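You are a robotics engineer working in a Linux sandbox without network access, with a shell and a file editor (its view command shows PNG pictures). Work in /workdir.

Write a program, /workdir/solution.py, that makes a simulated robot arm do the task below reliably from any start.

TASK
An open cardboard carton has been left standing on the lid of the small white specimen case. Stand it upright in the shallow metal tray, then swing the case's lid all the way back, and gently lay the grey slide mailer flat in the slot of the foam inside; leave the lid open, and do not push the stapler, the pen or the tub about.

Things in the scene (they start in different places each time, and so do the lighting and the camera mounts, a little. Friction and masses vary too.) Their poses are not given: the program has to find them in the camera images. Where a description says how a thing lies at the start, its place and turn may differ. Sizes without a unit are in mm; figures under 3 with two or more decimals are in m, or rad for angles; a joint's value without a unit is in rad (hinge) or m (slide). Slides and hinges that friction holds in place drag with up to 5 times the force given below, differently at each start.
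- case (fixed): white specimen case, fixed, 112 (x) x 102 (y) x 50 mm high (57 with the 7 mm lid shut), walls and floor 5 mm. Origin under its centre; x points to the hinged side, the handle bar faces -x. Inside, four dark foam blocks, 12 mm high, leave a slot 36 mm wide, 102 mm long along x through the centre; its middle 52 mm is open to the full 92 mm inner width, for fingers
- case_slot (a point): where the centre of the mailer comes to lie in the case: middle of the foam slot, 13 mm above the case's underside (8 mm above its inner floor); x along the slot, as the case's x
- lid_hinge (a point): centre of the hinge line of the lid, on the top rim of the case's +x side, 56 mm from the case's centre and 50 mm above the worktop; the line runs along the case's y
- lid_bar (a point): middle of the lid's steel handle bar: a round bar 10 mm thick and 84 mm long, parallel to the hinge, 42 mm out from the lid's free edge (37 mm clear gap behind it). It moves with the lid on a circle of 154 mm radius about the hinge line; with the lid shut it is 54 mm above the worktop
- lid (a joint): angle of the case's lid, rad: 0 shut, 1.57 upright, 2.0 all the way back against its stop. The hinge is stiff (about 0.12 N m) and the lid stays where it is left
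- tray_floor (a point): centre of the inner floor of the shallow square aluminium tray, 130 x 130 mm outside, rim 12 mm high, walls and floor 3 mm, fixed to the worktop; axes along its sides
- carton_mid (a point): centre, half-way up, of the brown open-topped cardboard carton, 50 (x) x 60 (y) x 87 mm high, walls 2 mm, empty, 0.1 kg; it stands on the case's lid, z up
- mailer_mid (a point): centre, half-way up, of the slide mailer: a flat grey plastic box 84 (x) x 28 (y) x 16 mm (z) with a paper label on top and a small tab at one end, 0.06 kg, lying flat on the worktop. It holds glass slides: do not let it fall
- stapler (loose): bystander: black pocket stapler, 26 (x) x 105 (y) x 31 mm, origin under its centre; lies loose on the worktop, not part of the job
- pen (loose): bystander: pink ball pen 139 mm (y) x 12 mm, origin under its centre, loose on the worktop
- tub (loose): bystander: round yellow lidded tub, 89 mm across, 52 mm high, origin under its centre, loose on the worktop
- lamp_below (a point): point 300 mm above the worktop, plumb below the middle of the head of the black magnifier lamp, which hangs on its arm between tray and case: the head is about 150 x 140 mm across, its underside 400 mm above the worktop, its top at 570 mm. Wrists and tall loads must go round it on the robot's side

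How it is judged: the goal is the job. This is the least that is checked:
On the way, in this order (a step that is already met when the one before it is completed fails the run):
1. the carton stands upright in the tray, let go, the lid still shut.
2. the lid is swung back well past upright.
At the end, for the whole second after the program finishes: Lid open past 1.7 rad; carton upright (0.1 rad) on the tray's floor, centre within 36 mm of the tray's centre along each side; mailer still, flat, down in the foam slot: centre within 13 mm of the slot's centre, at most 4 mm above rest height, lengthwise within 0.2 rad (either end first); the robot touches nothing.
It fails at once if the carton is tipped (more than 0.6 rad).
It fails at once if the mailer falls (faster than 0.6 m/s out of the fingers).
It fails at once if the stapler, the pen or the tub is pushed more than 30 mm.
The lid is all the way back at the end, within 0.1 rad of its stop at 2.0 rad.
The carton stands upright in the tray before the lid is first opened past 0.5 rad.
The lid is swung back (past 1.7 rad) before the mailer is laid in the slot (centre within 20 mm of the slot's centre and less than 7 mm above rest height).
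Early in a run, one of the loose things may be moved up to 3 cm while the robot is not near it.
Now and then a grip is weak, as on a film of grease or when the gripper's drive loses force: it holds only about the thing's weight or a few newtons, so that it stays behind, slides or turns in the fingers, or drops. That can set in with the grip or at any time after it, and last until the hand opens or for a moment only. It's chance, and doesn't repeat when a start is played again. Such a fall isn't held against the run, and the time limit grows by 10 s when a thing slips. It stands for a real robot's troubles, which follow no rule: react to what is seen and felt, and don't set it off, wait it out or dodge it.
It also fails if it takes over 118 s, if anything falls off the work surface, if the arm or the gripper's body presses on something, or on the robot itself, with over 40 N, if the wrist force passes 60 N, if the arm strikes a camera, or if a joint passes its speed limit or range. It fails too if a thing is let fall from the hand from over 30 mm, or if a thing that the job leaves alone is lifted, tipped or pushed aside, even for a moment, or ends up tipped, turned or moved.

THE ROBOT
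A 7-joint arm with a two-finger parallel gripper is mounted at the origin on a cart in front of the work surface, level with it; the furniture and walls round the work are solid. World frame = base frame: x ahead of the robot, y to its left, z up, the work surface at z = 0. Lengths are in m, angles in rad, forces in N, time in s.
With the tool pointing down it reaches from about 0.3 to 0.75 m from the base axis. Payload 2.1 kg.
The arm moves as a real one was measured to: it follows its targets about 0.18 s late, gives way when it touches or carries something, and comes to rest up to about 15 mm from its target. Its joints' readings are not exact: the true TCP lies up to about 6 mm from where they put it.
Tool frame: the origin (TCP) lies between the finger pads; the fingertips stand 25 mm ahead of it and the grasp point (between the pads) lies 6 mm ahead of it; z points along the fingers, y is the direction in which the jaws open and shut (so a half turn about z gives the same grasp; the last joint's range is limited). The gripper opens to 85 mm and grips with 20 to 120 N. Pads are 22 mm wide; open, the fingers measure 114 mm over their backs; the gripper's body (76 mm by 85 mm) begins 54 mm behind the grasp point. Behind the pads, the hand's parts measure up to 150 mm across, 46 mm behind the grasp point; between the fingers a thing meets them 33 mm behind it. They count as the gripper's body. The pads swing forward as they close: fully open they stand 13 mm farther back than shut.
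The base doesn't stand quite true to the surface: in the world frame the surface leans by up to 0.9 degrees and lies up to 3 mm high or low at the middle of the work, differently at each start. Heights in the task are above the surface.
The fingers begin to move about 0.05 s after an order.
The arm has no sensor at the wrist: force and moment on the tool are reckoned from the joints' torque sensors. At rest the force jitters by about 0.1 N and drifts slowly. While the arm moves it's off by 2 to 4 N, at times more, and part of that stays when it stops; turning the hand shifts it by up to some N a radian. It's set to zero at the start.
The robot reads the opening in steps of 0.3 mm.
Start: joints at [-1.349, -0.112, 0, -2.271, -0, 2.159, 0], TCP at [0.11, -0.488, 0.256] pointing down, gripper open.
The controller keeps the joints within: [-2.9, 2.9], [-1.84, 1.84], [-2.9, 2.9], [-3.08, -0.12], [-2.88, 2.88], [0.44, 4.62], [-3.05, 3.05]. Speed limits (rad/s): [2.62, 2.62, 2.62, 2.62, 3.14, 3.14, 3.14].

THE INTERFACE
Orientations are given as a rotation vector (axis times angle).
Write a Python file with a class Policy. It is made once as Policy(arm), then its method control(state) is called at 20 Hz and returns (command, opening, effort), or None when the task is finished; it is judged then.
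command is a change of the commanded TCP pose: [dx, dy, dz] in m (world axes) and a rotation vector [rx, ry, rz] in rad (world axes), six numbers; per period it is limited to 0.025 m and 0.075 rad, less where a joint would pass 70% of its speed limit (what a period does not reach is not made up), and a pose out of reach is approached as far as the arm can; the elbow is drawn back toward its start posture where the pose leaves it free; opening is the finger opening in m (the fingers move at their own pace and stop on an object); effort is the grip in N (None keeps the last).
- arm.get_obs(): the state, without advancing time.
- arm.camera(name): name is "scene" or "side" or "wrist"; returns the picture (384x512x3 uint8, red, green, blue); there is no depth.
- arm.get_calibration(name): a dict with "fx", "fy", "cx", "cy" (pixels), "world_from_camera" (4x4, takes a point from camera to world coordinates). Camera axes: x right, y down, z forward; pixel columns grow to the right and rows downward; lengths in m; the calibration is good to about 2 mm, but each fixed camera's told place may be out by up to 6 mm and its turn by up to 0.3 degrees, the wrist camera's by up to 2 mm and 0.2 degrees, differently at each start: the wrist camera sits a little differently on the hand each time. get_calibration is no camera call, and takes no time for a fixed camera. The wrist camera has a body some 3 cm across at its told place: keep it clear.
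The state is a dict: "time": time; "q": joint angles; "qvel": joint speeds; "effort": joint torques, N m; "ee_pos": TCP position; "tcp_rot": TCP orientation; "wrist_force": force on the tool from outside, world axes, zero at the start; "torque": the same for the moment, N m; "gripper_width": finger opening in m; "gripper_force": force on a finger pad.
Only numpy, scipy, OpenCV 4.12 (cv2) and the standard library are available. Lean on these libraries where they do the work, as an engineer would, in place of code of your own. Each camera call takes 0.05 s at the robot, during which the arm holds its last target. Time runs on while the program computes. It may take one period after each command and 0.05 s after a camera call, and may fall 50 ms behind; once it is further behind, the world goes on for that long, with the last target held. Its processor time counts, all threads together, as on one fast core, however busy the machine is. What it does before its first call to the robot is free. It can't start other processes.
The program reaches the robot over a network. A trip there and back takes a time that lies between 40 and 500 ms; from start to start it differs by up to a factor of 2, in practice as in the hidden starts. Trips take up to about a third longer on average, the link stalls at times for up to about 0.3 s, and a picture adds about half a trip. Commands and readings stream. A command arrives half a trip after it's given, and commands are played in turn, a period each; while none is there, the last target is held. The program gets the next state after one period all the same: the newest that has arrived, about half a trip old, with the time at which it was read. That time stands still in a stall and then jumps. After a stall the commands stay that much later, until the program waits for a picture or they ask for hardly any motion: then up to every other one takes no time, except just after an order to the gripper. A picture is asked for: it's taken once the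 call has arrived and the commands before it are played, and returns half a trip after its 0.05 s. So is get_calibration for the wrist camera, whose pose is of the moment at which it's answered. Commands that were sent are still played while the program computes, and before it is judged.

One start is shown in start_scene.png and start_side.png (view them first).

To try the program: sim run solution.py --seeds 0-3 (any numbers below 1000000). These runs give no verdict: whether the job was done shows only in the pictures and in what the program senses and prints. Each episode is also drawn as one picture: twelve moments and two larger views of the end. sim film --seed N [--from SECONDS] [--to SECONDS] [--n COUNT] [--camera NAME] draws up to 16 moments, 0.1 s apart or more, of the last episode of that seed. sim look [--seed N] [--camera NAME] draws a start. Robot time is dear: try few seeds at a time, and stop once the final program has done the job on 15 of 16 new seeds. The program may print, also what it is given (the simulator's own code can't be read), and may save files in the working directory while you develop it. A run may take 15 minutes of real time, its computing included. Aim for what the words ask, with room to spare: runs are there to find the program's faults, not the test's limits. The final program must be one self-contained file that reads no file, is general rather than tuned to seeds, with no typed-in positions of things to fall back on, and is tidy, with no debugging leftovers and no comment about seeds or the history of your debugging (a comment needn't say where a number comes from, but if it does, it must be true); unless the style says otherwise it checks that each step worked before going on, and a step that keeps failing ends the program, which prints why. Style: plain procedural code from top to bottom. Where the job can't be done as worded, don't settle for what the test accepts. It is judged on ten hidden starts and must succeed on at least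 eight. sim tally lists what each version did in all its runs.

View /workdir/start_scene.png

View /workdir/start_side.png

```bash
cd /workdir; ls -la; sim --help; sim run --help; sim film --help; sim look --help; nproc; python3 -V; python3 -c "import cv2,scipy,numpy;print(cv2.__version__,scipy.__version__,numpy.__version__)"; pip list 2>/dev/null
```

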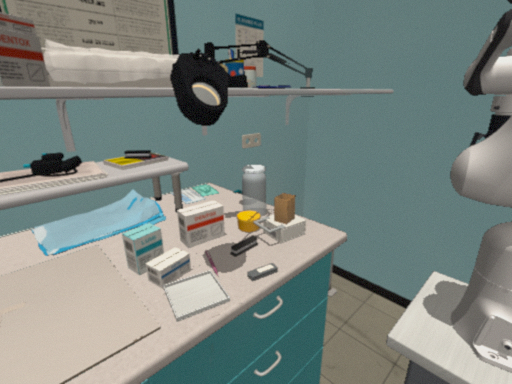

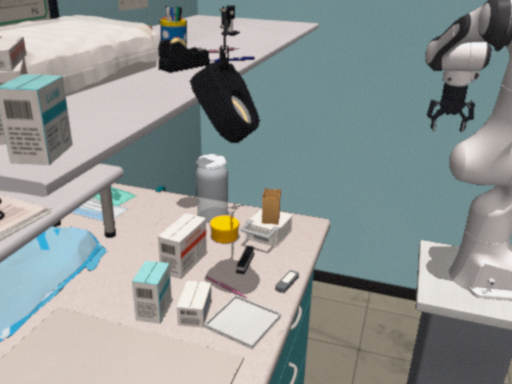

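```text
total 624
drwxr-xr-x  3 agent agent   4096 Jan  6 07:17 .
drwxr-xr-x 23 root  root    4096 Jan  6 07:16 ..
drwxr-xr-x  2 agent agent   4096 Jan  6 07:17 pics
-rw-r--r--  1 agent agent 322004 Jan  1  1970 start_scene.png
-rw-r--r--  1 agent agent 301298 Jan  1  1970 start_side.png
usage: sim [-h] {run,look,film,tally} ...

positional arguments:
  {run,look,film,tally}

options:
  -h, --help            show this help message and exit
usage: sim run [-h] [--seeds SEEDS] [--film] program

positional arguments:
  program

options:
  -h, --help     show this help message and exit
  --seeds SEEDS
  --film
usage: sim film [-h] [--seed SEED] [--from START] [--to STOP] [--n N]
                [--camera CAMERA]

options:
  -h, --help       show this help message and exit
  --seed SEED
  --from START
  --to STOP
  --n N
  --camera CAMERA
usage: sim look [-h] [--seed SEED] [--camera CAMERA]

options:
  -h, --help       show this help message and exit
  --seed SEED
  --camera CAMERA
4
Python 3.13.15
4.12.0 1.16.1 2.3.5
```

```bash
cd /workdir; mkdir -p d; cat > probe0.py <<'E'
import numpy as np, cv2, pickle, time, os, glob
class Policy:
    def __init__(s, arm):
        s.arm=arm; s.n=0
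    def control(s, st):
        a=s.arm
        print(st)
        k=len(glob.glob('/workdir/d/p0_*.pkl'))
        out={'st':st}
        for c in ('scene','side','wrist'):
            out[c]=(a.camera(c),a.get_calibration(c)); print(c,out[c][1], a.get_obs()['time'])
        pickle.dump(out,open(f'/workdir/d/p0_{k}.pkl','wb'))
        return None
E
time sim run probe0.py --seeds 0-5; ls pics d
```

```text
seed 0: ran (2.74 s)
  peaks (forces smoothed over 0.04 s; joint_speed as a share of its limit): {'wrist_N': 0.06, 'joint_speed': 0.0}
  printed:
    {'time': 0.0, 'q': array([-1.34900512e+00, -1.12770211e-01,  3.38516358e-05, -2.27010117e+00,
           -2.38100139e-07,  2.15910755e+00,  9.78808408e-06]), 'qvel': array([-0.00126341, -0.00020072, -0.00123248, -0.00025501,  0.00048839,
            0.00181951,  0.00039428]), 'effort': array([ -0.04726134, -26.08883704,  -0.14955994,  22.73565667,
             0.66609654,   2.34640208,   0.11419838]), 'ee_pos': array([ 0.11008203, -0.48809153,  0.25720904]), 'tcp_rot': array([ 2.45279346e+00, -1.96122781e+00,  2.17488960e-03]), 'wrist_force': array([0., 0., 0.]), 'torque': array([-0.00166714, -0.00107837, -0.00250765]), 'gripper_force': 0.0, 'gripper_width': 0.085398}
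    scene {'fx': 279.211279520221, 'fy': 279.211279520221, 'cx': 255.60401572603107, 'cy': 190.4845705730237, 'world_from_camera': array([[-0.70031351, -0.21466621,  0.68079322,  0.00592232],
           [-0.71313901,  0.25251114, -0.6539655 ,  0.64622788],
           [-0.03152358, -0.94348108, -0.32992381,  0.4600026 ],
           [ 0.        ,  0.        ,  0.        ,  1.        ]])} 0.2667
    side {'fx': 505.5149121718973, 'fy': 505.5149121718973, 'cx': 259.72987359400753, 'cy': 193.77739429987054, 'world_from_camera': array([[-0.95592687, -0.11786198,  0.26890961,  0.22747641],
           [-0.29322332,  0.42991801, -0.85392657,  1.24417591],
           [-0.01496361, -0.89514192, -0.44553006,  0.78163042],
           [ 0.        ,  0.        ,  0.        ,  1.        ]])} 0.7167
    wrist {'fx': 280.3082930673192, 'fy': 280.3082930673192, 'cx': 253.2260552327077, 'cy': 195.8396240640046, 'world_from_camera': array([[ 9.75353043e-01,  2.11527081e-01,  6.27912100e-02,
             8.36241470e-02],
           [ 2.20649785e-01, -9.35461326e-01, -2.76090167e-01,
            -4.19779853e-01],
           [ 3.38201485e-04,  2.83140251e-01, -9.59078455e-01,
             3.74532403e-01],
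           [ 0.00000000e+00,  0.00000000e+00,  0.00000000e+00,
             1.00000000e+00]])} 1.3417
seed 1: ran (2.78 s)
  peaks (forces smoothed over 0.04 s; joint_speed as a share of its limit): {'wrist_N': 0.09, 'joint_speed': 0.0}
  printed:
    {'time': 0.0, 'q': array([-1.34899898e+00, -1.12769629e-01,  1.20614199e-06, -2.27011061e+00,
            1.56088339e-06,  2.15912649e+00, -2.59896865e-06]), 'qvel': array([-1.13457690e-03,  1.05439049e-03,  1.26516722e-03,  1.46319486e-03,
            9.91685741e-04,  4.71226675e-05, -1.07207498e-03]), 'effort': array([  0.32860983, -26.24453817,   0.26977039,  22.68638741,
             0.67347703,   2.33522291,   0.11369562]), 'ee_pos': array([ 0.11006997, -0.4880953 ,  0.25720613]), 'tcp_rot': array([ 2.45277761e+00, -1.96124512e+00,  2.19086287e-03]), 'wrist_force': array([0., 0., 0.]), 'torque': array([ 0.00247457, -0.00566171,  0.00167507]), 'gripper_force': 0.0, 'gripper_width': 0.085398}
    scene {'fx': 279.211279520221, 'fy': 279.211279520221, 'cx': 255.60401572603107, 'cy': 190.4845705730237, 'world_from_camera': array([[-0.67026683, -0.25339143,  0.69752072,  0.02767092],
           [-0.74210971,  0.22386058, -0.6317908 ,  0.66881042],
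           [ 0.00394298, -0.94110532, -0.33809057,  0.46192361],
           [ 0.        ,  0.        ,  0.        ,  1.        ]])} 0.2833
    side {'fx': 505.5149121718973, 'fy': 505.5149121718973, 'cx': 259.72987359400753, 'cy': 193.77739429987054, 'world_from_camera': array([[-0.96087384, -0.13148488,  0.24378921,  0.25472768],
           [-0.27693376,  0.43888251, -0.85480397,  1.25630684],
           [ 0.00539898, -0.88887224, -0.45812333,  0.79586174],
           [ 0.        ,  0.        ,  0.        ,  1.        ]])} 0.6917
    wrist {'fx': 280.3082930673192, 'fy': 280.3082930673192, 'cx': 253.2260552327077, 'cy': 195.8396240640046, 'world_from_camera': array([[ 9.75358281e-01,  2.11503916e-01,  6.27878762e-02,
             8.36135974e-02],
           [ 2.20626625e-01, -9.35465373e-01, -2.76094964e-01,
            -4.19781179e-01],
           [ 3.40718036e-04,  2.83144187e-01, -9.59077293e-01,
             3.74532178e-01],
           [ 0.00000000e+00,  0.00000000e+00,  0.00000000e+00,
             1.00000000e+00]])} 1.3583
seed 2: ran (3.58 s)
  peaks (forces smoothed over 0.04 s; joint_speed as a share of its limit): {'wrist_N': 0.08, 'joint_speed': 0.0}
  printed:
    {'time': 0.0, 'q': array([-1.34899036e+00, -1.12762774e-01,  4.26117601e-05, -2.27010058e+00,
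           -5.03254687e-06,  2.15912858e+00,  1.43262092e-06]), 'qvel': array([ 0.00089807,  0.00108229,  0.00057515, -0.00121261,  0.00034567,
           -0.00026312,  0.00085788]), 'effort': array([ -0.13697679, -26.05216353,  -0.25542299,  22.74720191,
             0.66718459,   2.34970294,   0.10795196]), 'ee_pos': array([ 0.11009375, -0.48809406,  0.25720744]), 'tcp_rot': array([ 2.45281731e+00, -1.96117757e+00,  2.18741253e-03]), 'wrist_force': array([0., 0., 0.]), 'torque': array([ 0.00062321,  0.00325134, -0.0017708 ]), 'gripper_force': 0.0, 'gripper_width': 0.085398}
    scene {'fx': 279.211279520221, 'fy': 279.211279520221, 'cx': 255.60401572603107, 'cy': 190.4845705730237, 'world_from_camera': array([[-6.81433468e-01, -2.44651072e-01,  6.89778429e-01,
            -8.33791685e-05],
           [-7.31841107e-01,  2.37500000e-01, -6.38750612e-01,
             6.44932767e-01],
           [-7.55135503e-03, -9.40074254e-01, -3.40886160e-01,
             4.64679645e-01],
           [ 0.00000000e+00,  0.00000000e+00,  0.00000000e+00,
             1.00000000e+00]])} 0.4333
    side {'fx': 505.5149121718973, 'fy': 505.5149121718973, 'cx': 259.72987359400753, 'cy': 193.77739429987054, 'world_from_camera': array([[-0.9549861 , -0.11148924,  0.27490308,  0.2478451 ],
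           [-0.29526721,  0.44662505, -0.84459655,  1.24235117],
           [-0.02861518, -0.88774783, -0.45943983,  0.7979446 ],
           [ 0.        ,  0.        ,  0.        ,  1.        ]])} 1.05
    wrist {'fx': 280.3082930673192, 'fy': 280.3082930673192, 'cx': 253.2260552327077, 'cy': 195.8396240640046, 'world_from_camera': array([[ 9.75350108e-01,  2.11540021e-01,  6.27931965e-02,
             8.36274113e-02],
           [ 2.20662758e-01, -9.35458720e-01, -2.76088628e-01,
            -4.19778047e-01],
           [ 3.36649064e-04,  2.83139193e-01, -9.59078768e-01,
             3.74528653e-01],
           [ 0.00000000e+00,  0.00000000e+00,  0.00000000e+00,
             1.00000000e+00]])} 2.0833
seed 3: ran (2.91 s)
  peaks (forces smoothed over 0.04 s; joint_speed as a share of its limit): {'wrist_N': 0.07, 'joint_speed': 0.0}
  printed:
    {'time': 0.0, 'q': array([-1.34899041e+00, -1.12770261e-01,  7.78884155e-05, -2.27010375e+00,
            1.04334552e-05,  2.15912317e+00,  3.50853032e-06]), 'qvel': array([ 9.52814049e-05,  9.81150357e-04, -4.50994089e-04, -5.33707347e-04,
           -1.53849850e-04, -9.88289649e-04, -4.32466480e-04]), 'effort': array([ -0.41312651, -26.27222527,  -0.56371857,  22.66426295,
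             0.65945468,   2.33511704,   0.11702731]), 'ee_pos': array([ 0.11011255, -0.48808768,  0.25720927]), 'tcp_rot': array([ 2.45284718e+00, -1.96115248e+00,  2.19483074e-03]), 'wrist_force': array([0., 0., 0.]), 'torque': array([-0.00164694, -0.00228954, -0.0035011 ]), 'gripper_force': 0.0, 'gripper_width': 0.085398}
    scene {'fx': 279.211279520221, 'fy': 279.211279520221, 'cx': 255.60401572603107, 'cy': 190.4845705730237, 'world_from_camera': array([[-0.66812962, -0.24256234,  0.70339627,  0.00383567],
           [-0.74398266,  0.20556797, -0.63579212,  0.6594367 ],
           [ 0.00962348, -0.94810618, -0.31780822,  0.45683402],
           [ 0.        ,  0.        ,  0.        ,  1.        ]])} 0.325
    side {'fx': 505.5149121718973, 'fy': 505.5149121718973, 'cx': 259.72987359400753, 'cy': 193.77739429987054, 'world_from_camera': array([[-0.94501849, -0.15713702,  0.28678912,  0.21523783],
           [-0.32686078,  0.42678533, -0.84321784,  1.24476525],
           [ 0.01010335, -0.89059656, -0.45468196,  0.78136842],
           [ 0.        ,  0.        ,  0.        ,  1.        ]])} 0.7583
    wrist {'fx': 280.3082930673192, 'fy': 280.3082930673192, 'cx': 253.2260552327077, 'cy': 195.8396240640046, 'world_from_camera': array([[ 9.75339581e-01,  2.11585487e-01,  6.28035345e-02,
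             8.36490177e-02],
           [ 2.20709293e-01, -9.35446351e-01, -2.76093339e-01,
            -4.19774060e-01],
           [ 3.31993531e-04,  2.83146086e-01, -9.59076735e-01,
             3.74533515e-01],
           [ 0.00000000e+00,  0.00000000e+00,  0.00000000e+00,
             1.00000000e+00]])} 1.4833
seed 4: ran (3.18 s)
  peaks (forces smoothed over 0.04 s; joint_speed as a share of its limit): {'wrist_N': 0.06, 'joint_speed': 0.0}
  printed:
    {'time': 0.0, 'q': array([-1.34899741e+00, -1.12771828e-01,  3.44866372e-06, -2.27010134e+00,
            2.99890477e-06,  2.15912238e+00, -1.02158624e-05]), 'qvel': array([-0.00041032,  0.00016627, -0.00047017,  0.00076444,  0.00076497,
           -0.00095093, -0.00067196]), 'effort': array([  0.24830686, -26.32260276,   0.17224605,  22.65852384,
             0.66468722,   2.33601335,   0.10610531]), 'ee_pos': array([ 0.11007266, -0.48809758,  0.25721108]), 'tcp_rot': array([ 2.45278500e+00, -1.96122968e+00,  2.20081569e-03]), 'wrist_force': array([0., 0., 0.]), 'torque': array([ 0.00650301, -0.00467073,  0.00698349]), 'gripper_force': 0.0, 'gripper_width': 0.085398}
    scene {'fx': 279.211279520221, 'fy': 279.211279520221, 'cx': 255.60401572603107, 'cy': 190.4845705730237, 'world_from_camera': array([[-0.68473266, -0.26749369,  0.67792943,  0.02142745],
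           [-0.72862969,  0.23149267, -0.64460059,  0.6735091 ],
           [ 0.0154909 , -0.93533859, -0.35341444,  0.48366973],
           [ 0.        ,  0.        ,  0.        ,  1.        ]])} 0.3667
    side {'fx': 505.5149121718973, 'fy': 505.5149121718973, 'cx': 259.72987359400753, 'cy': 193.77739429987054, 'world_from_camera': array([[-0.94747611, -0.16936733,  0.27130008,  0.24088784],
           [-0.31806458,  0.41006233, -0.85480045,  1.25902926],
           [ 0.03352533, -0.89619395, -0.44239401,  0.79632859],
           [ 0.        ,  0.        ,  0.        ,  1.        ]])} 0.8333
    wrist {'fx': 280.3082930673192, 'fy': 280.3082930673192, 'cx': 253.2260552327077, 'cy': 195.8396240640046, 'world_from_camera': array([[ 9.75358288e-01,  2.11503688e-01,  6.27885318e-02,
             8.36143528e-02],
           [ 2.20626593e-01, -9.35464953e-01, -2.76096413e-01,
            -4.19781224e-01],
           [ 3.41061405e-04,  2.83145744e-01, -9.59076833e-01,
             3.74533039e-01],
           [ 0.00000000e+00,  0.00000000e+00,  0.00000000e+00,
             1.00000000e+00]])} 1.7333
seed 5: ran (3.07 s)
  peaks (forces smoothed over 0.04 s; joint_speed as a share of its limit): {'wrist_N': 0.1, 'joint_speed': 0.0}
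  printed:
    {'time': 0.0, 'q': array([-1.34899591e+00, -1.12767162e-01,  3.00489610e-05, -2.27011022e+00,
            4.25236992e-06,  2.15911141e+00, -1.20974185e-05]), 'qvel': array([-0.00078753,  0.00023478,  0.00068619,  0.00024244,  0.00083873,
           -0.00240926, -0.00229978]), 'effort': array([ -0.07211783, -25.97813091,  -0.18271471,  22.76534885,
             0.66537971,   2.35449066,   0.11649525]), 'ee_pos': array([ 0.11008479, -0.48808798,  0.25720375]), 'tcp_rot': array([ 2.45282435e+00, -1.96120261e+00,  2.16886923e-03]), 'wrist_force': array([0., 0., 0.]), 'torque': array([-0.00054958,  0.00147105,  0.00235811]), 'gripper_force': 0.0, 'gripper_width': 0.085398}
    scene {'fx': 279.211279520221, 'fy': 279.211279520221, 'cx': 255.60401572603107, 'cy': 190.4845705730237, 'world_from_camera': array([[-0.67106119, -0.20955859,  0.71116952,  0.01283197],
           [-0.74110953,  0.21654103, -0.63550503,  0.6718193 ],
           [-0.02082184, -0.95351727, -0.30061815,  0.46047385],
           [ 0.        ,  0.        ,  0.        ,  1.        ]])} 0.4583
    side {'fx': 505.5149121718973, 'fy': 505.5149121718973, 'cx': 259.72987359400753, 'cy': 193.77739429987054, 'world_from_camera': array([[-0.96056886, -0.11040641,  0.25518208,  0.25603186],
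           [-0.27707545,  0.45656974, -0.84544265,  1.23533933],
           [-0.02316613, -0.88281057, -0.46915758,  0.79219268],
           [ 0.        ,  0.        ,  0.        ,  1.        ]])} 0.925
    wrist {'fx': 280.3082930673192, 'fy': 280.3082930673192, 'cx': 253.2260552327077, 'cy': 195.8396240640046, 'world_from_camera': array([[ 9.75351932e-01,  2.11532117e-01,  6.27914942e-02,
             8.36240058e-02],
           [ 2.20654695e-01, -9.35461023e-01, -2.76087270e-01,
            -4.19778921e-01],
           [ 3.37670656e-04,  2.83137490e-01, -9.59079271e-01,
             3.74528854e-01],
           [ 0.00000000e+00,  0.00000000e+00,  0.00000000e+00,
             1.00000000e+00]])} 1.6333
6 run
d:
p0_0.pkl
p0_1.pkl

pics:

real	0m34.238s
user	0m0.075s
sys	0m0.025s
```

```bash
cd /workdir; ls -la d pics; sim look --seed 1; sim look --seed 2 --camera side; sim look --seed 2 --camera wrist; ls pics
cat > ortho.py <<'E'
import numpy as np, cv2, pickle,sys
def ortho(img,cal,z,x0=0.25,x1=0.95,y0=-0.45,y1=0.45,res=0.001):
    xs=np.arange(x1,x0,-res); ys=np.arange(y1,y0,-res)
    X,Y=np.meshgrid(xs,ys,indexing='ij')
    P=np.stack([X,Y,np.full_like(X,z)],-1)
    T=cal['world_from_camera']; C=(P-T[:3,3])@T[:3,:3]
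    u=cal['fx']*C[...,0]/C[...,2]+cal['cx']; v=cal['fy']*C[...,1]/C[...,2]+cal['cy']
    o=cv2.remap(img,u.astype('f4'),v.astype('f4'),cv2.INTER_CUBIC)
    for x in np.arange(0.3,x1,0.1):
        r=int((x1-x)/res); cv2.line(o,(0,r),(12,r),(255,0,0)); cv2.putText(o,'%.1f'%x,(14,r),0,0.4,(255,0,0))
    for y in np.arange(-0.4,y1,0.1):
        c=int((y1-y)/res); cv2.line(o,(c,0),(c,12),(255,0,0)); cv2.putText(o,'%.1f'%y,(c,24),0,0.4,(255,0,0))
    return o
if __name__=='__main__':
    o=pickle.load(open(sys.argv[1],'rb'))
    cv2.imwrite('t.png',np.hstack([ortho(*o[c],0) for c in('scene','side')])[...,::-1])
E
python3 ortho.py d/p0_0.pkl
```

View /workdir/t.png

```text
d:
total 3472
drwxr-xr-x 2 agent agent    4096 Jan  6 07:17 .
drwxr-xr-x 4 agent agent    4096 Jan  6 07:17 ..
-rw-r--r-- 1 agent agent 1771074 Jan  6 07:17 p0_0.pkl
-rw-r--r-- 1 agent agent 1771074 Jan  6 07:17 p0_1.pkl

pics:
total 8
drwxr-xr-x 2 agent agent 4096 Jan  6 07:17 .
drwxr-xr-x 4 agent agent 4096 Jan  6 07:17 ..
picture: /workdir/pics/look_1.png
picture: /workdir/pics/look_2.png
picture: /workdir/pics/look_3.png
look_1.png
look_2.png
look_3.png
```

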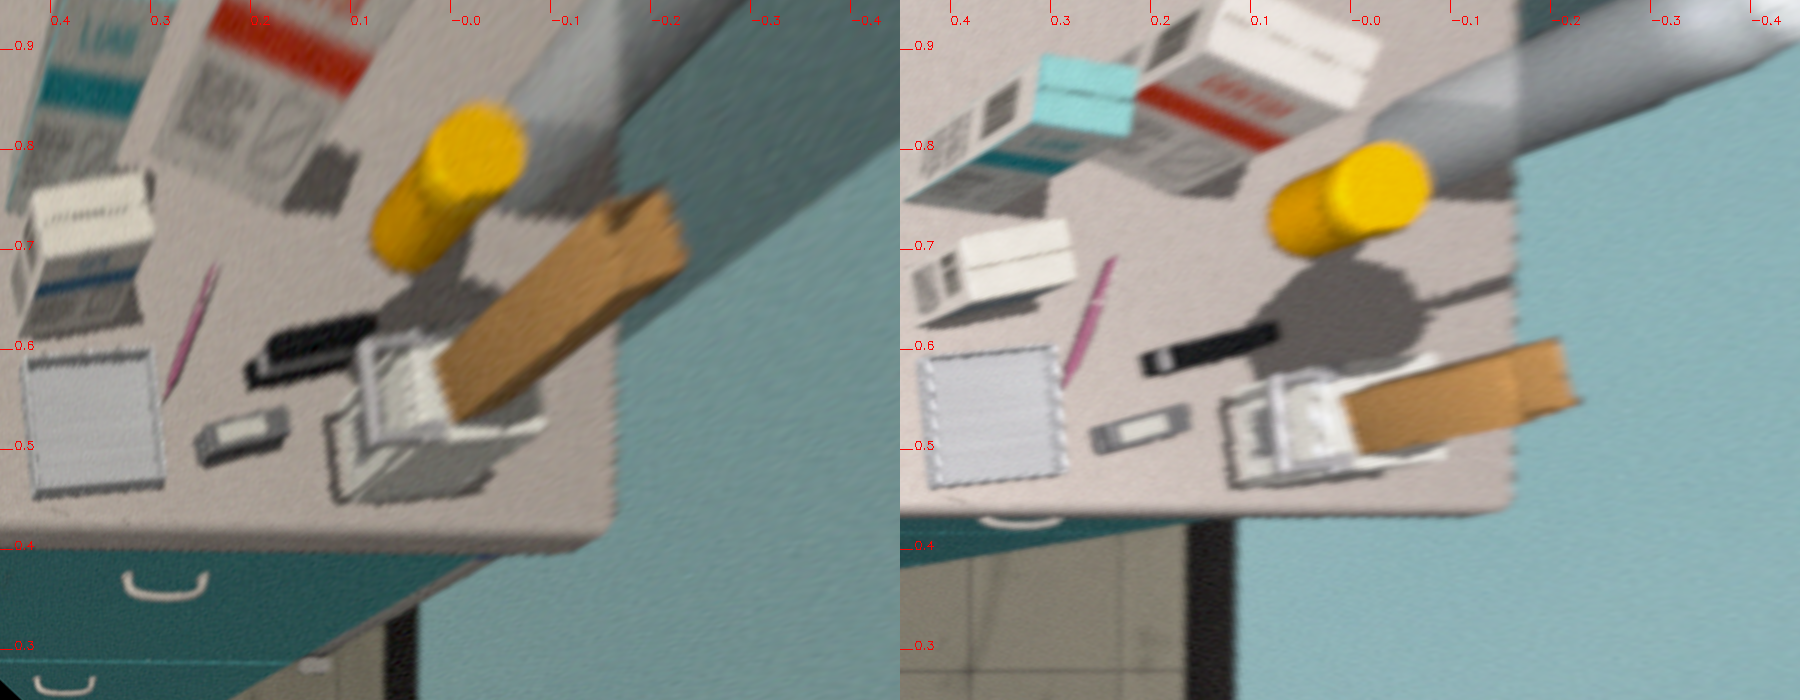

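```bash
cd /workdir; for s in 1 2 3 4 5 6 7 8 9 10 11 12; do sim look --seed $s --camera side; done; python3 -c "
import cv2,numpy as np
ims=[cv2.imread(f'pics/look_{i}.png') for i in range(4,16)]
print(ims[0].shape)
h,w=ims[0].shape[:2]
ims=[cv2.resize(i[int(h*.35):,int(w*.2):int(w*.75)],(480,426),interpolation=cv2.INTER_CUBIC) for i in ims]
cv2.imwrite('t.png',np.vstack([np.hstack(ims[i:i+4]) for i in (0,4,8)]))"
```

View /workdir/t.png

View /workdir/pics/look_3.png

```text
picture: /workdir/pics/look_4.png
picture: /workdir/pics/look_5.png
picture: /workdir/pics/look_6.png
picture: /workdir/pics/look_7.png
picture: /workdir/pics/look_8.png
picture: /workdir/pics/look_9.png
picture: /workdir/pics/look_10.png
picture: /workdir/pics/look_11.png
picture: /workdir/pics/look_12.png
picture: /workdir/pics/look_13.png
picture: /workdir/pics/look_14.png
picture: /workdir/pics/look_15.png
(384, 512, 3)
```

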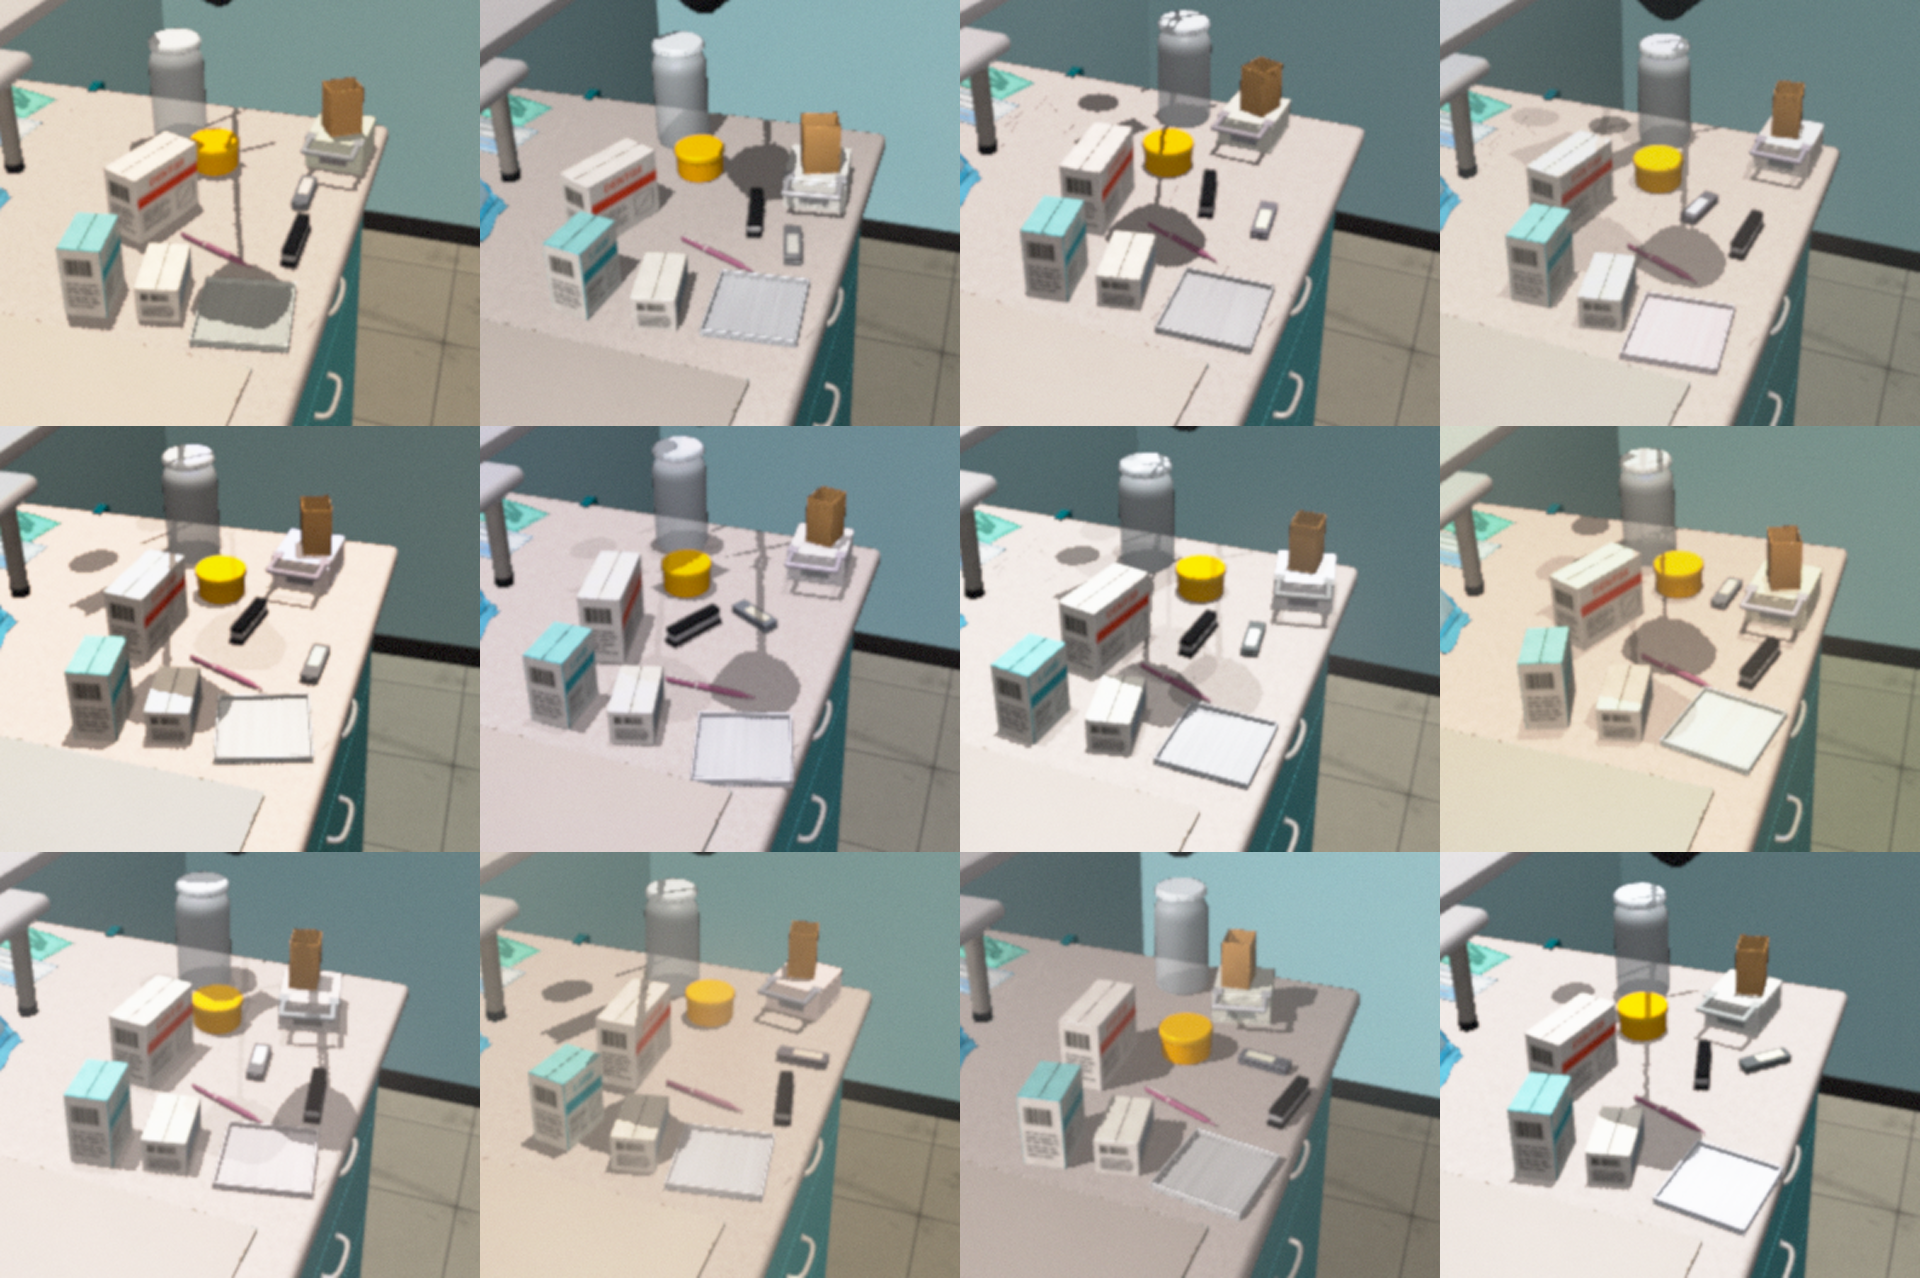

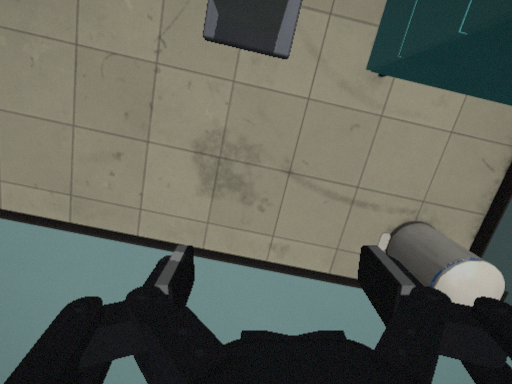

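```bash
cd /workdir; cat > a.py <<'E'
import numpy as np, cv2, pickle
from scipy.spatial.transform import Rotation as R
np.set_printoptions(precision=4,suppress=True)
def fk(q):
    dh=[(0,.333,0),(0,0,-np.pi/2),(0,.316,np.pi/2),(.0825,0,np.pi/2),(-.0825,.384,-np.pi/2),(0,0,np.pi/2),(.088,0,np.pi/2)]
    T=np.eye(4);out=[]
    for (a,d,al),t in zip(dh,q):
        ca,sa,ct,st=np.cos(al),np.sin(al),np.cos(t),np.sin(t)
        T=T@np.array([[ct,-st,0,a],[st*ca,ct*ca,-sa,-d*sa],[st*sa,ct*sa,ca,d*ca],[0,0,0,1]]);out.append(T)
    return out
ims=[]
for k in (0,1):
    o=pickle.load(open(f'd/p0_{k}.pkl','rb'));st=o['st']
    T=np.eye(4);T[:3,:3]=R.from_rotvec(st['tcp_rot']).as_matrix();T[:3,3]=st['ee_pos']
    print(np.linalg.inv(fk(st['q'])[-1])@T); print(np.linalg.inv(T)@o['wrist'][1]['world_from_camera'])
    A=np.zeros((3,3));b=np.zeros(3);row=[]
    for c in('scene','side'):
        im,cal=o[c]; m=(im.max(2)<45).astype('u1'); m=cv2.morphologyEx(m,cv2.MORPH_CLOSE,np.ones((5,5)));m=cv2.morphologyEx(m,cv2.MORPH_OPEN,np.ones((11,11)))
        n,l,s,ce=cv2.connectedComponentsWithStats(m); i=1+np.argmax(s[1:,4]*(ce[1:,1]<150)*(ce[1:,0]<330)); print(s[i],ce[i])
        W=cal['world_from_camera'];d=W[:3,:3]@[(ce[i,0]-cal['cx'])/cal['fx'],(ce[i,1]-cal['cy'])/cal['fy'],1];d/=np.linalg.norm(d)
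        M=np.eye(3)-np.outer(d,d);A+=M;b+=M@W[:3,3]
        row.append(cv2.resize(im,None,fx=2,fy=2,interpolation=cv2.INTER_CUBIC))
    print('lamp',np.linalg.solve(A,b)); ims.append(np.hstack(row))
cv2.imwrite('t.png',np.vstack(ims)[...,::-1])
E
python3 a.py
```

View /workdir/t.png

```text
[[ 1.     -0.     -0.      0.    ]
 [-0.      1.     -0.     -0.    ]
 [ 0.      0.      1.      0.2554]
 [ 0.      0.      0.      1.    ]]
[[-0.0006  0.9596  0.2814 -0.0723]
 [-1.     -0.0005 -0.0005  0.0108]
 [-0.0003 -0.2814  0.9596 -0.1175]
 [ 0.      0.      0.      1.    ]]
[ 164   45   66   72 2853] [191.4462  76.9741]
[ 161   43   88   97 3936] [209.3514  86.1049]
lamp [0.6861 0.232  0.4983]
[[ 1.      0.      0.      0.    ]
 [-0.      1.     -0.     -0.    ]
 [-0.      0.      1.      0.2554]
 [ 0.      0.      0.      1.    ]]
[[-0.0006  0.9596  0.2814 -0.0723]
 [-1.     -0.0005 -0.0005  0.0108]
 [-0.0003 -0.2814  0.9596 -0.1175]
 [ 0.      0.      0.      1.    ]]
[ 176   45   76   72 2850] [204.1604  76.3063]
[ 199   68   51   75 2401] [224.5227 103.7022]
lamp [0.6383 0.2699 0.4937]
```

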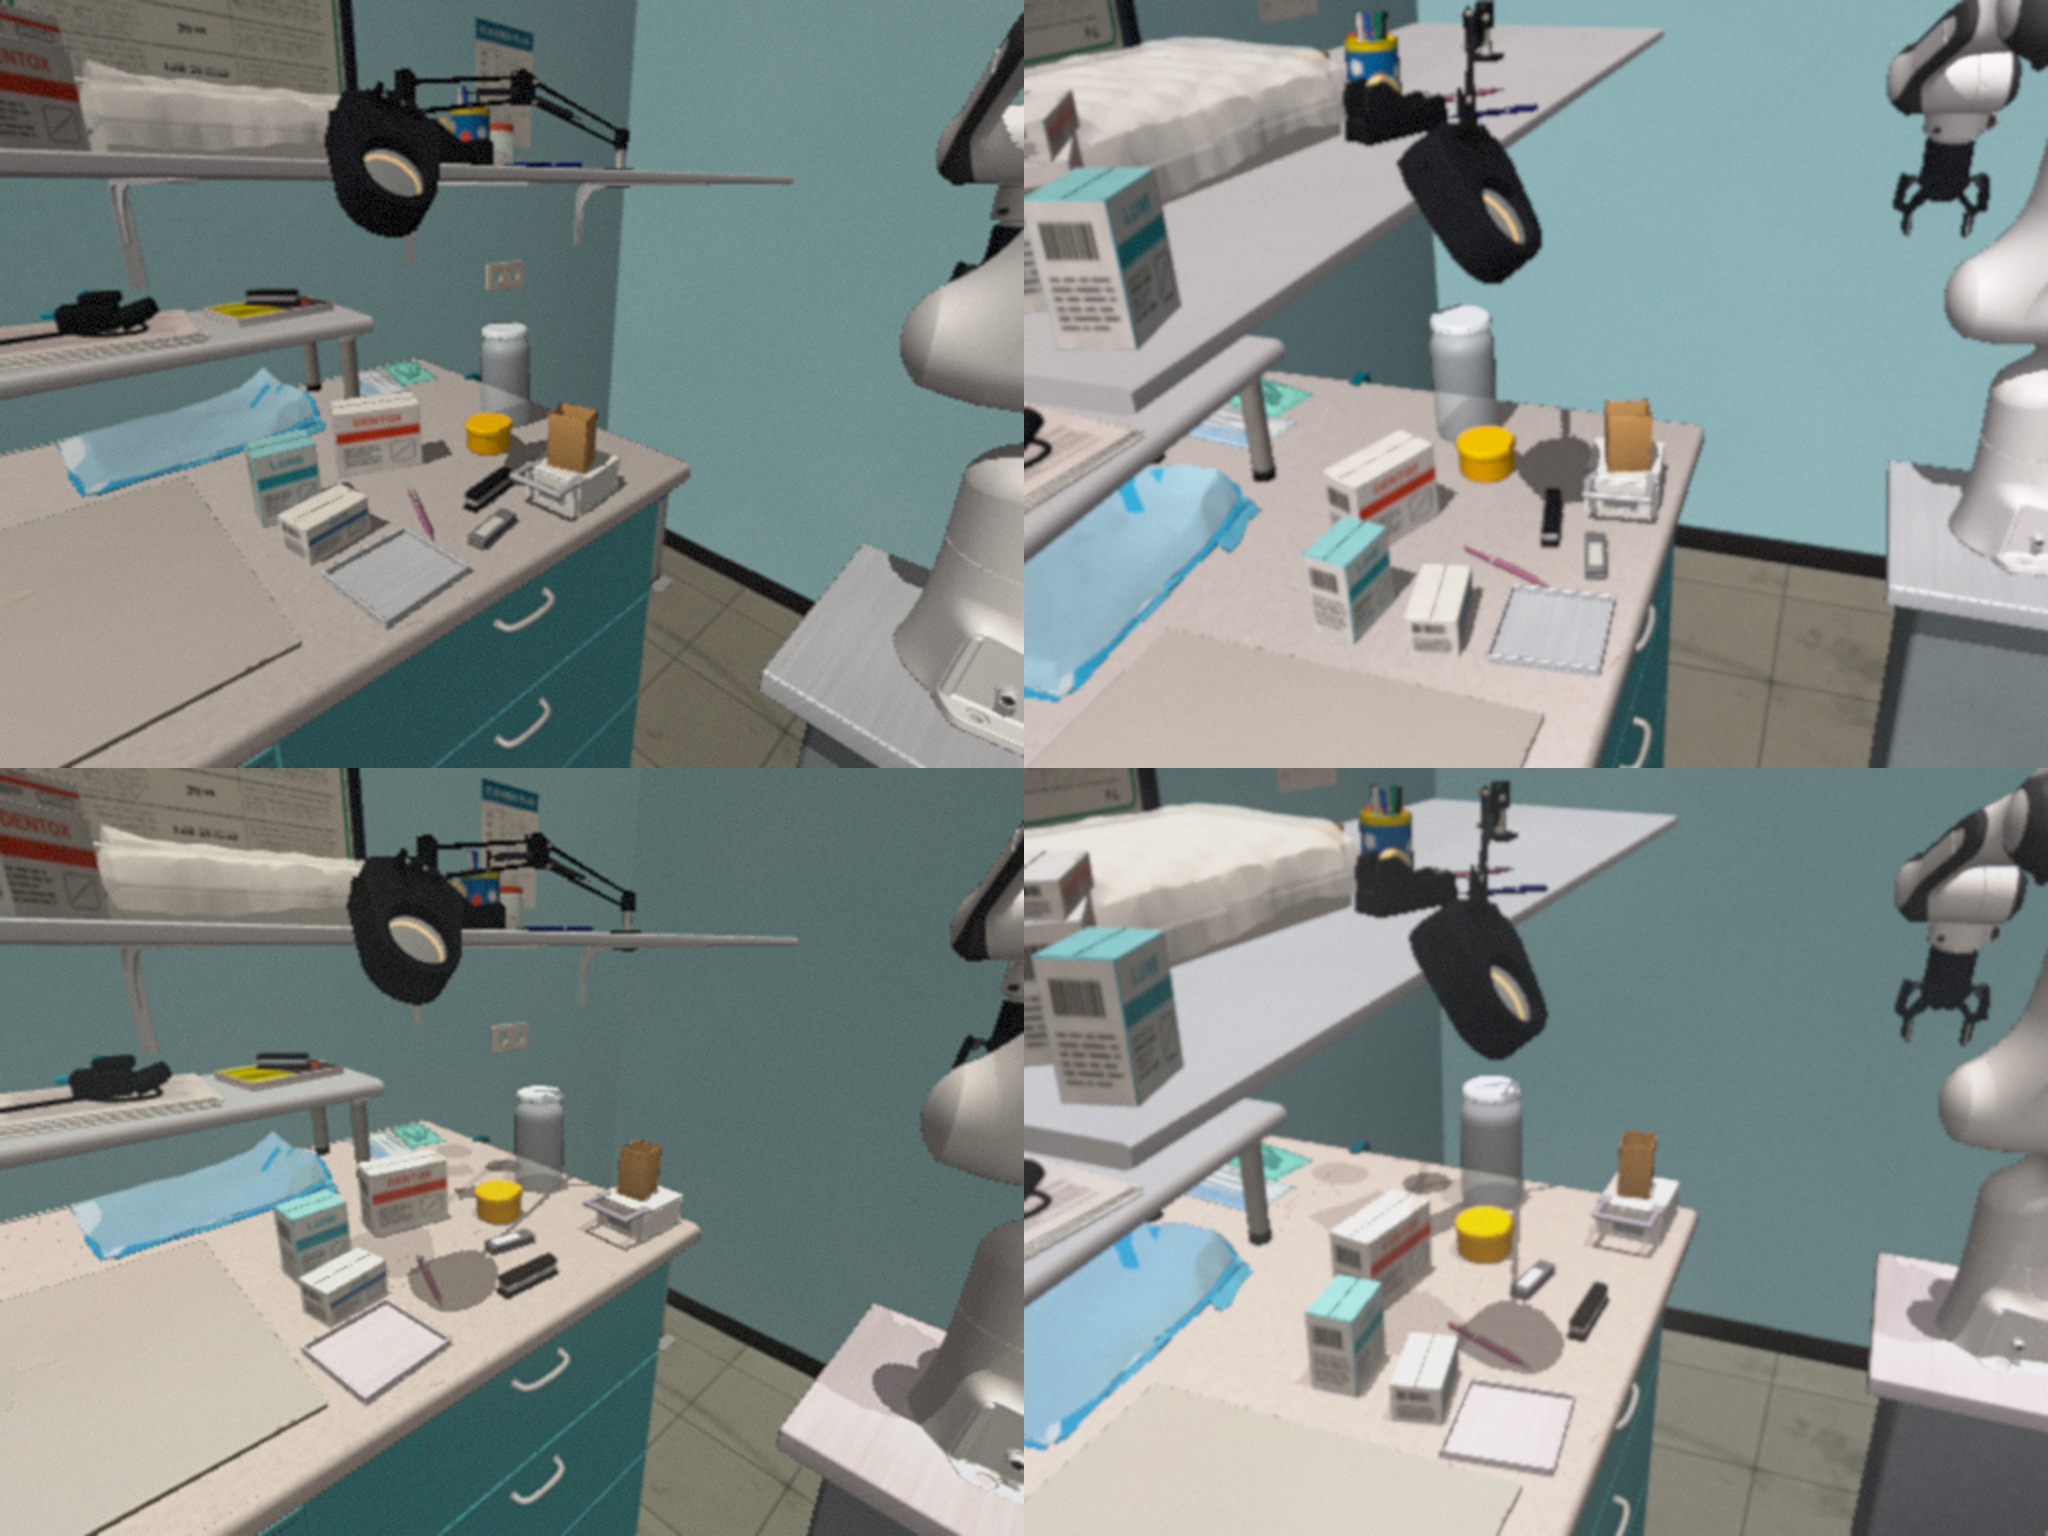

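```bash
cd /workdir; rm d/*; cat > probe1.py <<'E'
import numpy as np, cv2, pickle
from scipy.spatial.transform import Rotation as R
def down(yaw): return R.from_euler('z',yaw)*R.from_euler('x',np.pi)
class Policy:
    def __init__(s, arm):
        s.arm=arm; s.g=s.run(); s.log=[]; s.open=0.085
    def control(s, st):
        s.st=st
        c=next(s.g,None)
        if c is not None: s.log.append((st,s.p.copy(),s.r.as_rotvec()))
        return c
    def move(s,p,r,T):
        p0,r0=s.p.copy(),s.r; n=int(T*20); dr=(r*r0.inv()).as_rotvec()
        for i in range(1,n+1):
            u=i/n;u=u*u*(3-2*u); pn=p0+u*(np.array(p)-p0); rn=R.from_rotvec(u*dr)*r0
            c=np.r_[pn-s.p,(rn*s.r.inv()).as_rotvec()]; s.p,s.r=pn,rn
            yield c,s.open,None
    def wait(s,n):
        for i in range(n): yield np.zeros(6),s.open,None
    def run(s):
        a=s.arm; s.p=s.st['ee_pos'].copy(); s.r=R.from_rotvec(s.st['tcp_rot']); out={}
        for c in('scene','side'): out[c]=(a.camera(c),a.get_calibration(c))
        yield from s.move([0.38,-0.25,0.27],down(-np.pi/2),1.6)
        for k,(p,T) in enumerate([([0.48,-0.03,0.24],1.5),([0.43,0.12,0.18],1.3),([0.42,0.33,0.2],1.4)]):
            yield from s.move(p,down(-np.pi/2),T); yield from s.wait(20)
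            out['w%d'%k]=(a.camera('wrist'),a.get_calibration('wrist')); yield from s.wait(1)
            out['s%d'%k]=s.st
            print(s.st['time'],(s.st['ee_pos']-s.p).round(4),(R.from_rotvec(s.st['tcp_rot'])*s.r.inv()).as_rotvec().round(3),s.st['wrist_force'].round(1),s.st['q'].round(2))
        for d in ([0.005,0,0],[0.005,0,0],[-0.005,0,0],[-0.005,0,0],[0,0,-0.005],[0,0,0.005]):
            yield from s.move(s.p+d,s.r,0.2); yield from s.wait(14)
        out['log']=s.log
        pickle.dump(out,open('/workdir/d/p1_%d.pkl'%int(out['scene'][1]['world_from_camera'][1,3]*1e5),'wb'))
E
time sim run probe1.py --seeds 0-7; ls pics d
```

```text
seed 0: ran (18.67 s)
  peaks (forces smoothed over 0.04 s; joint_speed as a share of its limit): {'wrist_N': 1.29, 'joint_speed': 0.26}
  printed:
    5.5417 [-0.0074  0.0017 -0.0001] [0.011 0.002 0.01 ] [ 0.1 -0.8 -1. ] [-0.4  -0.18  0.33 -2.38  0.08  2.2   1.43]
    8.55 [0.0004 0.0014 0.0038] [0.013 0.011 0.009] [ 1.6  0.1 -0.2] [ 0.01 -0.16  0.26 -2.52  0.08  2.36  1.77]
    11.6917 [-0.0034 -0.0025 -0.0011] [ 0.016 -0.002  0.008] [-0.3  0.1 -0.7] [ 0.44  0.05  0.23 -2.25  0.    2.3   2.23]
seed 1: ran (18.86 s)
  peaks (forces smoothed over 0.04 s; joint_speed as a share of its limit): {'wrist_N': 1.16, 'joint_speed': 0.26}
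  printed:
    5.5583 [-0.0074  0.0017 -0.0001] [0.011 0.002 0.01 ] [-0.6  0.1  1. ] [-0.4  -0.18  0.33 -2.38  0.08  2.2   1.43]
    8.5917 [0.0004 0.0014 0.0038] [0.013 0.011 0.009] [ 0.2 -0.4  1.3] [ 0.01 -0.15  0.26 -2.52  0.08  2.36  1.77]
    11.7833 [-0.0034 -0.0025 -0.0011] [ 0.016 -0.002  0.008] [ 0.8 -0.1 -0.4] [ 0.44  0.05  0.23 -2.25  0.    2.3   2.23]
seed 2: ran (20.62 s)
  peaks (forces smoothed over 0.04 s; joint_speed as a share of its limit): {'wrist_N': 1.29, 'joint_speed': 0.25}
  printed:
    6.4583 [-0.0074  0.0018 -0.    ] [0.012 0.002 0.01 ] [-0.4 -0.6  0.7] [-0.4  -0.18  0.33 -2.38  0.08  2.2   1.44]
    9.85 [0.0004 0.0015 0.0038] [0.013 0.011 0.009] [-0.1 -2.   0.2] [ 0.01 -0.16  0.26 -2.52  0.08  2.36  1.77]
    13.3833 [-0.0034 -0.0025 -0.001 ] [ 0.016 -0.002  0.008] [-0.2 -1.7 -0.1] [ 0.44  0.04  0.23 -2.25  0.    2.3   2.22]
seed 3: ran (19.38 s)
  peaks (forces smoothed over 0.04 s; joint_speed as a share of its limit): {'wrist_N': 1.25, 'joint_speed': 0.26}
  printed:
    5.7583 [-0.0074  0.0018 -0.0001] [0.011 0.002 0.01 ] [ 0.4 -0.3 -1.5] [-0.4  -0.18  0.33 -2.38  0.08  2.2   1.44]
    8.875 [0.0004 0.0015 0.0038] [0.013 0.011 0.009] [ 0.1 -1.3 -2. ] [ 0.01 -0.16  0.26 -2.52  0.08  2.36  1.77]
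    12.1833 [-0.0034 -0.0025 -0.0011] [ 0.016 -0.002  0.008] [-0.6 -0.8 -2.1] [ 0.44  0.04  0.23 -2.25  0.    2.3   2.23]
seed 4: ran (19.91 s)
  peaks (forces smoothed over 0.04 s; joint_speed as a share of its limit): {'wrist_N': 1.23, 'joint_speed': 0.26}
  printed:
    6.1167 [-0.0074  0.0018 -0.    ] [0.011 0.002 0.01 ] [ 1.   1.8 -0.1] [-0.4  -0.18  0.33 -2.38  0.08  2.2   1.44]
    9.4417 [0.0004 0.0015 0.0038] [0.013 0.011 0.009] [1.2 0.  0.4] [ 0.01 -0.15  0.26 -2.52  0.08  2.36  1.77]
    12.7667 [-0.0034 -0.0025 -0.0011] [ 0.016 -0.002  0.008] [ 2.1  2.1 -0.1] [ 0.44  0.05  0.23 -2.25  0.    2.3   2.23]
seed 5: ran (19.36 s)
  peaks (forces smoothed over 0.04 s; joint_speed as a share of its limit): {'wrist_N': 1.25, 'joint_speed': 0.26}
  printed:
    5.9167 [-0.0074  0.0018 -0.    ] [0.011 0.002 0.01 ] [ 2.3 -1.5  0.3] [-0.4  -0.18  0.33 -2.38  0.08  2.2   1.44]
    9.0667 [0.0004 0.0015 0.0038] [0.013 0.011 0.009] [ 1.8 -0.7  0.4] [ 0.01 -0.15  0.26 -2.52  0.08  2.36  1.77]
    12.2833 [-0.0034 -0.0025 -0.0011] [ 0.016 -0.002  0.008] [ 1.3 -0.4 -0.6] [ 0.44  0.05  0.23 -2.25  0.    2.3   2.23]
seed 6: ran (19.14 s)
  peaks (forces smoothed over 0.04 s; joint_speed as a share of its limit): {'wrist_N': 1.44, 'joint_speed': 0.26}
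  printed:
    5.7333 [-0.0074  0.0018 -0.0001] [0.011 0.002 0.01 ] [-1.  -1.2  0.3] [-0.4  -0.18  0.33 -2.38  0.08  2.2   1.43]
    8.725 [0.0004 0.0014 0.0038] [0.013 0.011 0.009] [-0.1 -0.2  0.4] [ 0.01 -0.15  0.26 -2.52  0.08  2.36  1.77]
    12.0083 [-0.0034 -0.0025 -0.0011] [ 0.016 -0.002  0.008] [-0.9 -1.   0.3] [ 0.44  0.05  0.23 -2.25  0.    2.3   2.23]
seed 7: ran (19.55 s)
  peaks (forces smoothed over 0.04 s; joint_speed as a share of its limit): {'wrist_N': 1.14, 'joint_speed': 0.27}
  printed:
    5.8167 [-0.0074  0.0017 -0.    ] [0.011 0.002 0.01 ] [ 0.1 -0.2  1.1] [-0.4  -0.18  0.33 -2.38  0.08  2.2   1.43]
    9.05 [0.0004 0.0015 0.0038] [0.013 0.011 0.009] [ 0.7 -1.8 -0.5] [ 0.01 -0.16  0.26 -2.52  0.08  2.36  1.77]
    12.5083 [-0.0034 -0.0025 -0.0011] [ 0.016 -0.002  0.008] [ 1.7 -2.2 -0.2] [ 0.44  0.05  0.23 -2.25  0.    2.3   2.23]
seed 0 drawn, picture: /workdir/pics/film_14_0.png
seed 1 drawn, picture: /workdir/pics/film_14_1.png
seed 2 drawn, picture: /workdir/pics/film_14_2.png
seed 3 drawn, picture: /workdir/pics/film_14_3.png
seed 4 drawn, picture: /workdir/pics/film_14_4.png
seed 5 drawn, picture: /workdir/pics/film_14_5.png
seed 6 drawn, picture: /workdir/pics/film_14_6.png
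seed 7 drawn, picture: /workdir/pics/film_14_7.png
8 run
d:
p1_64493.pkl
p1_64622.pkl
p1_65121.pkl
p1_65943.pkl
p1_66881.pkl
p1_67181.pkl
p1_67350.pkl
p1_67666.pkl

pics:
film_14_0.png
film_14_1.png
film_14_2.png
film_14_3.png
film_14_4.png
film_14_5.png
film_14_6.png
film_14_7.png
look_1.png
look_10.png
look_11.png
look_12.png
look_13.png
look_14.png
look_15.png
look_2.png
look_3.png
look_4.png
look_5.png
look_6.png
look_7.png
look_8.png
look_9.png

real	2m35.261s
user	0m0.054s
sys	0m0.022s
```

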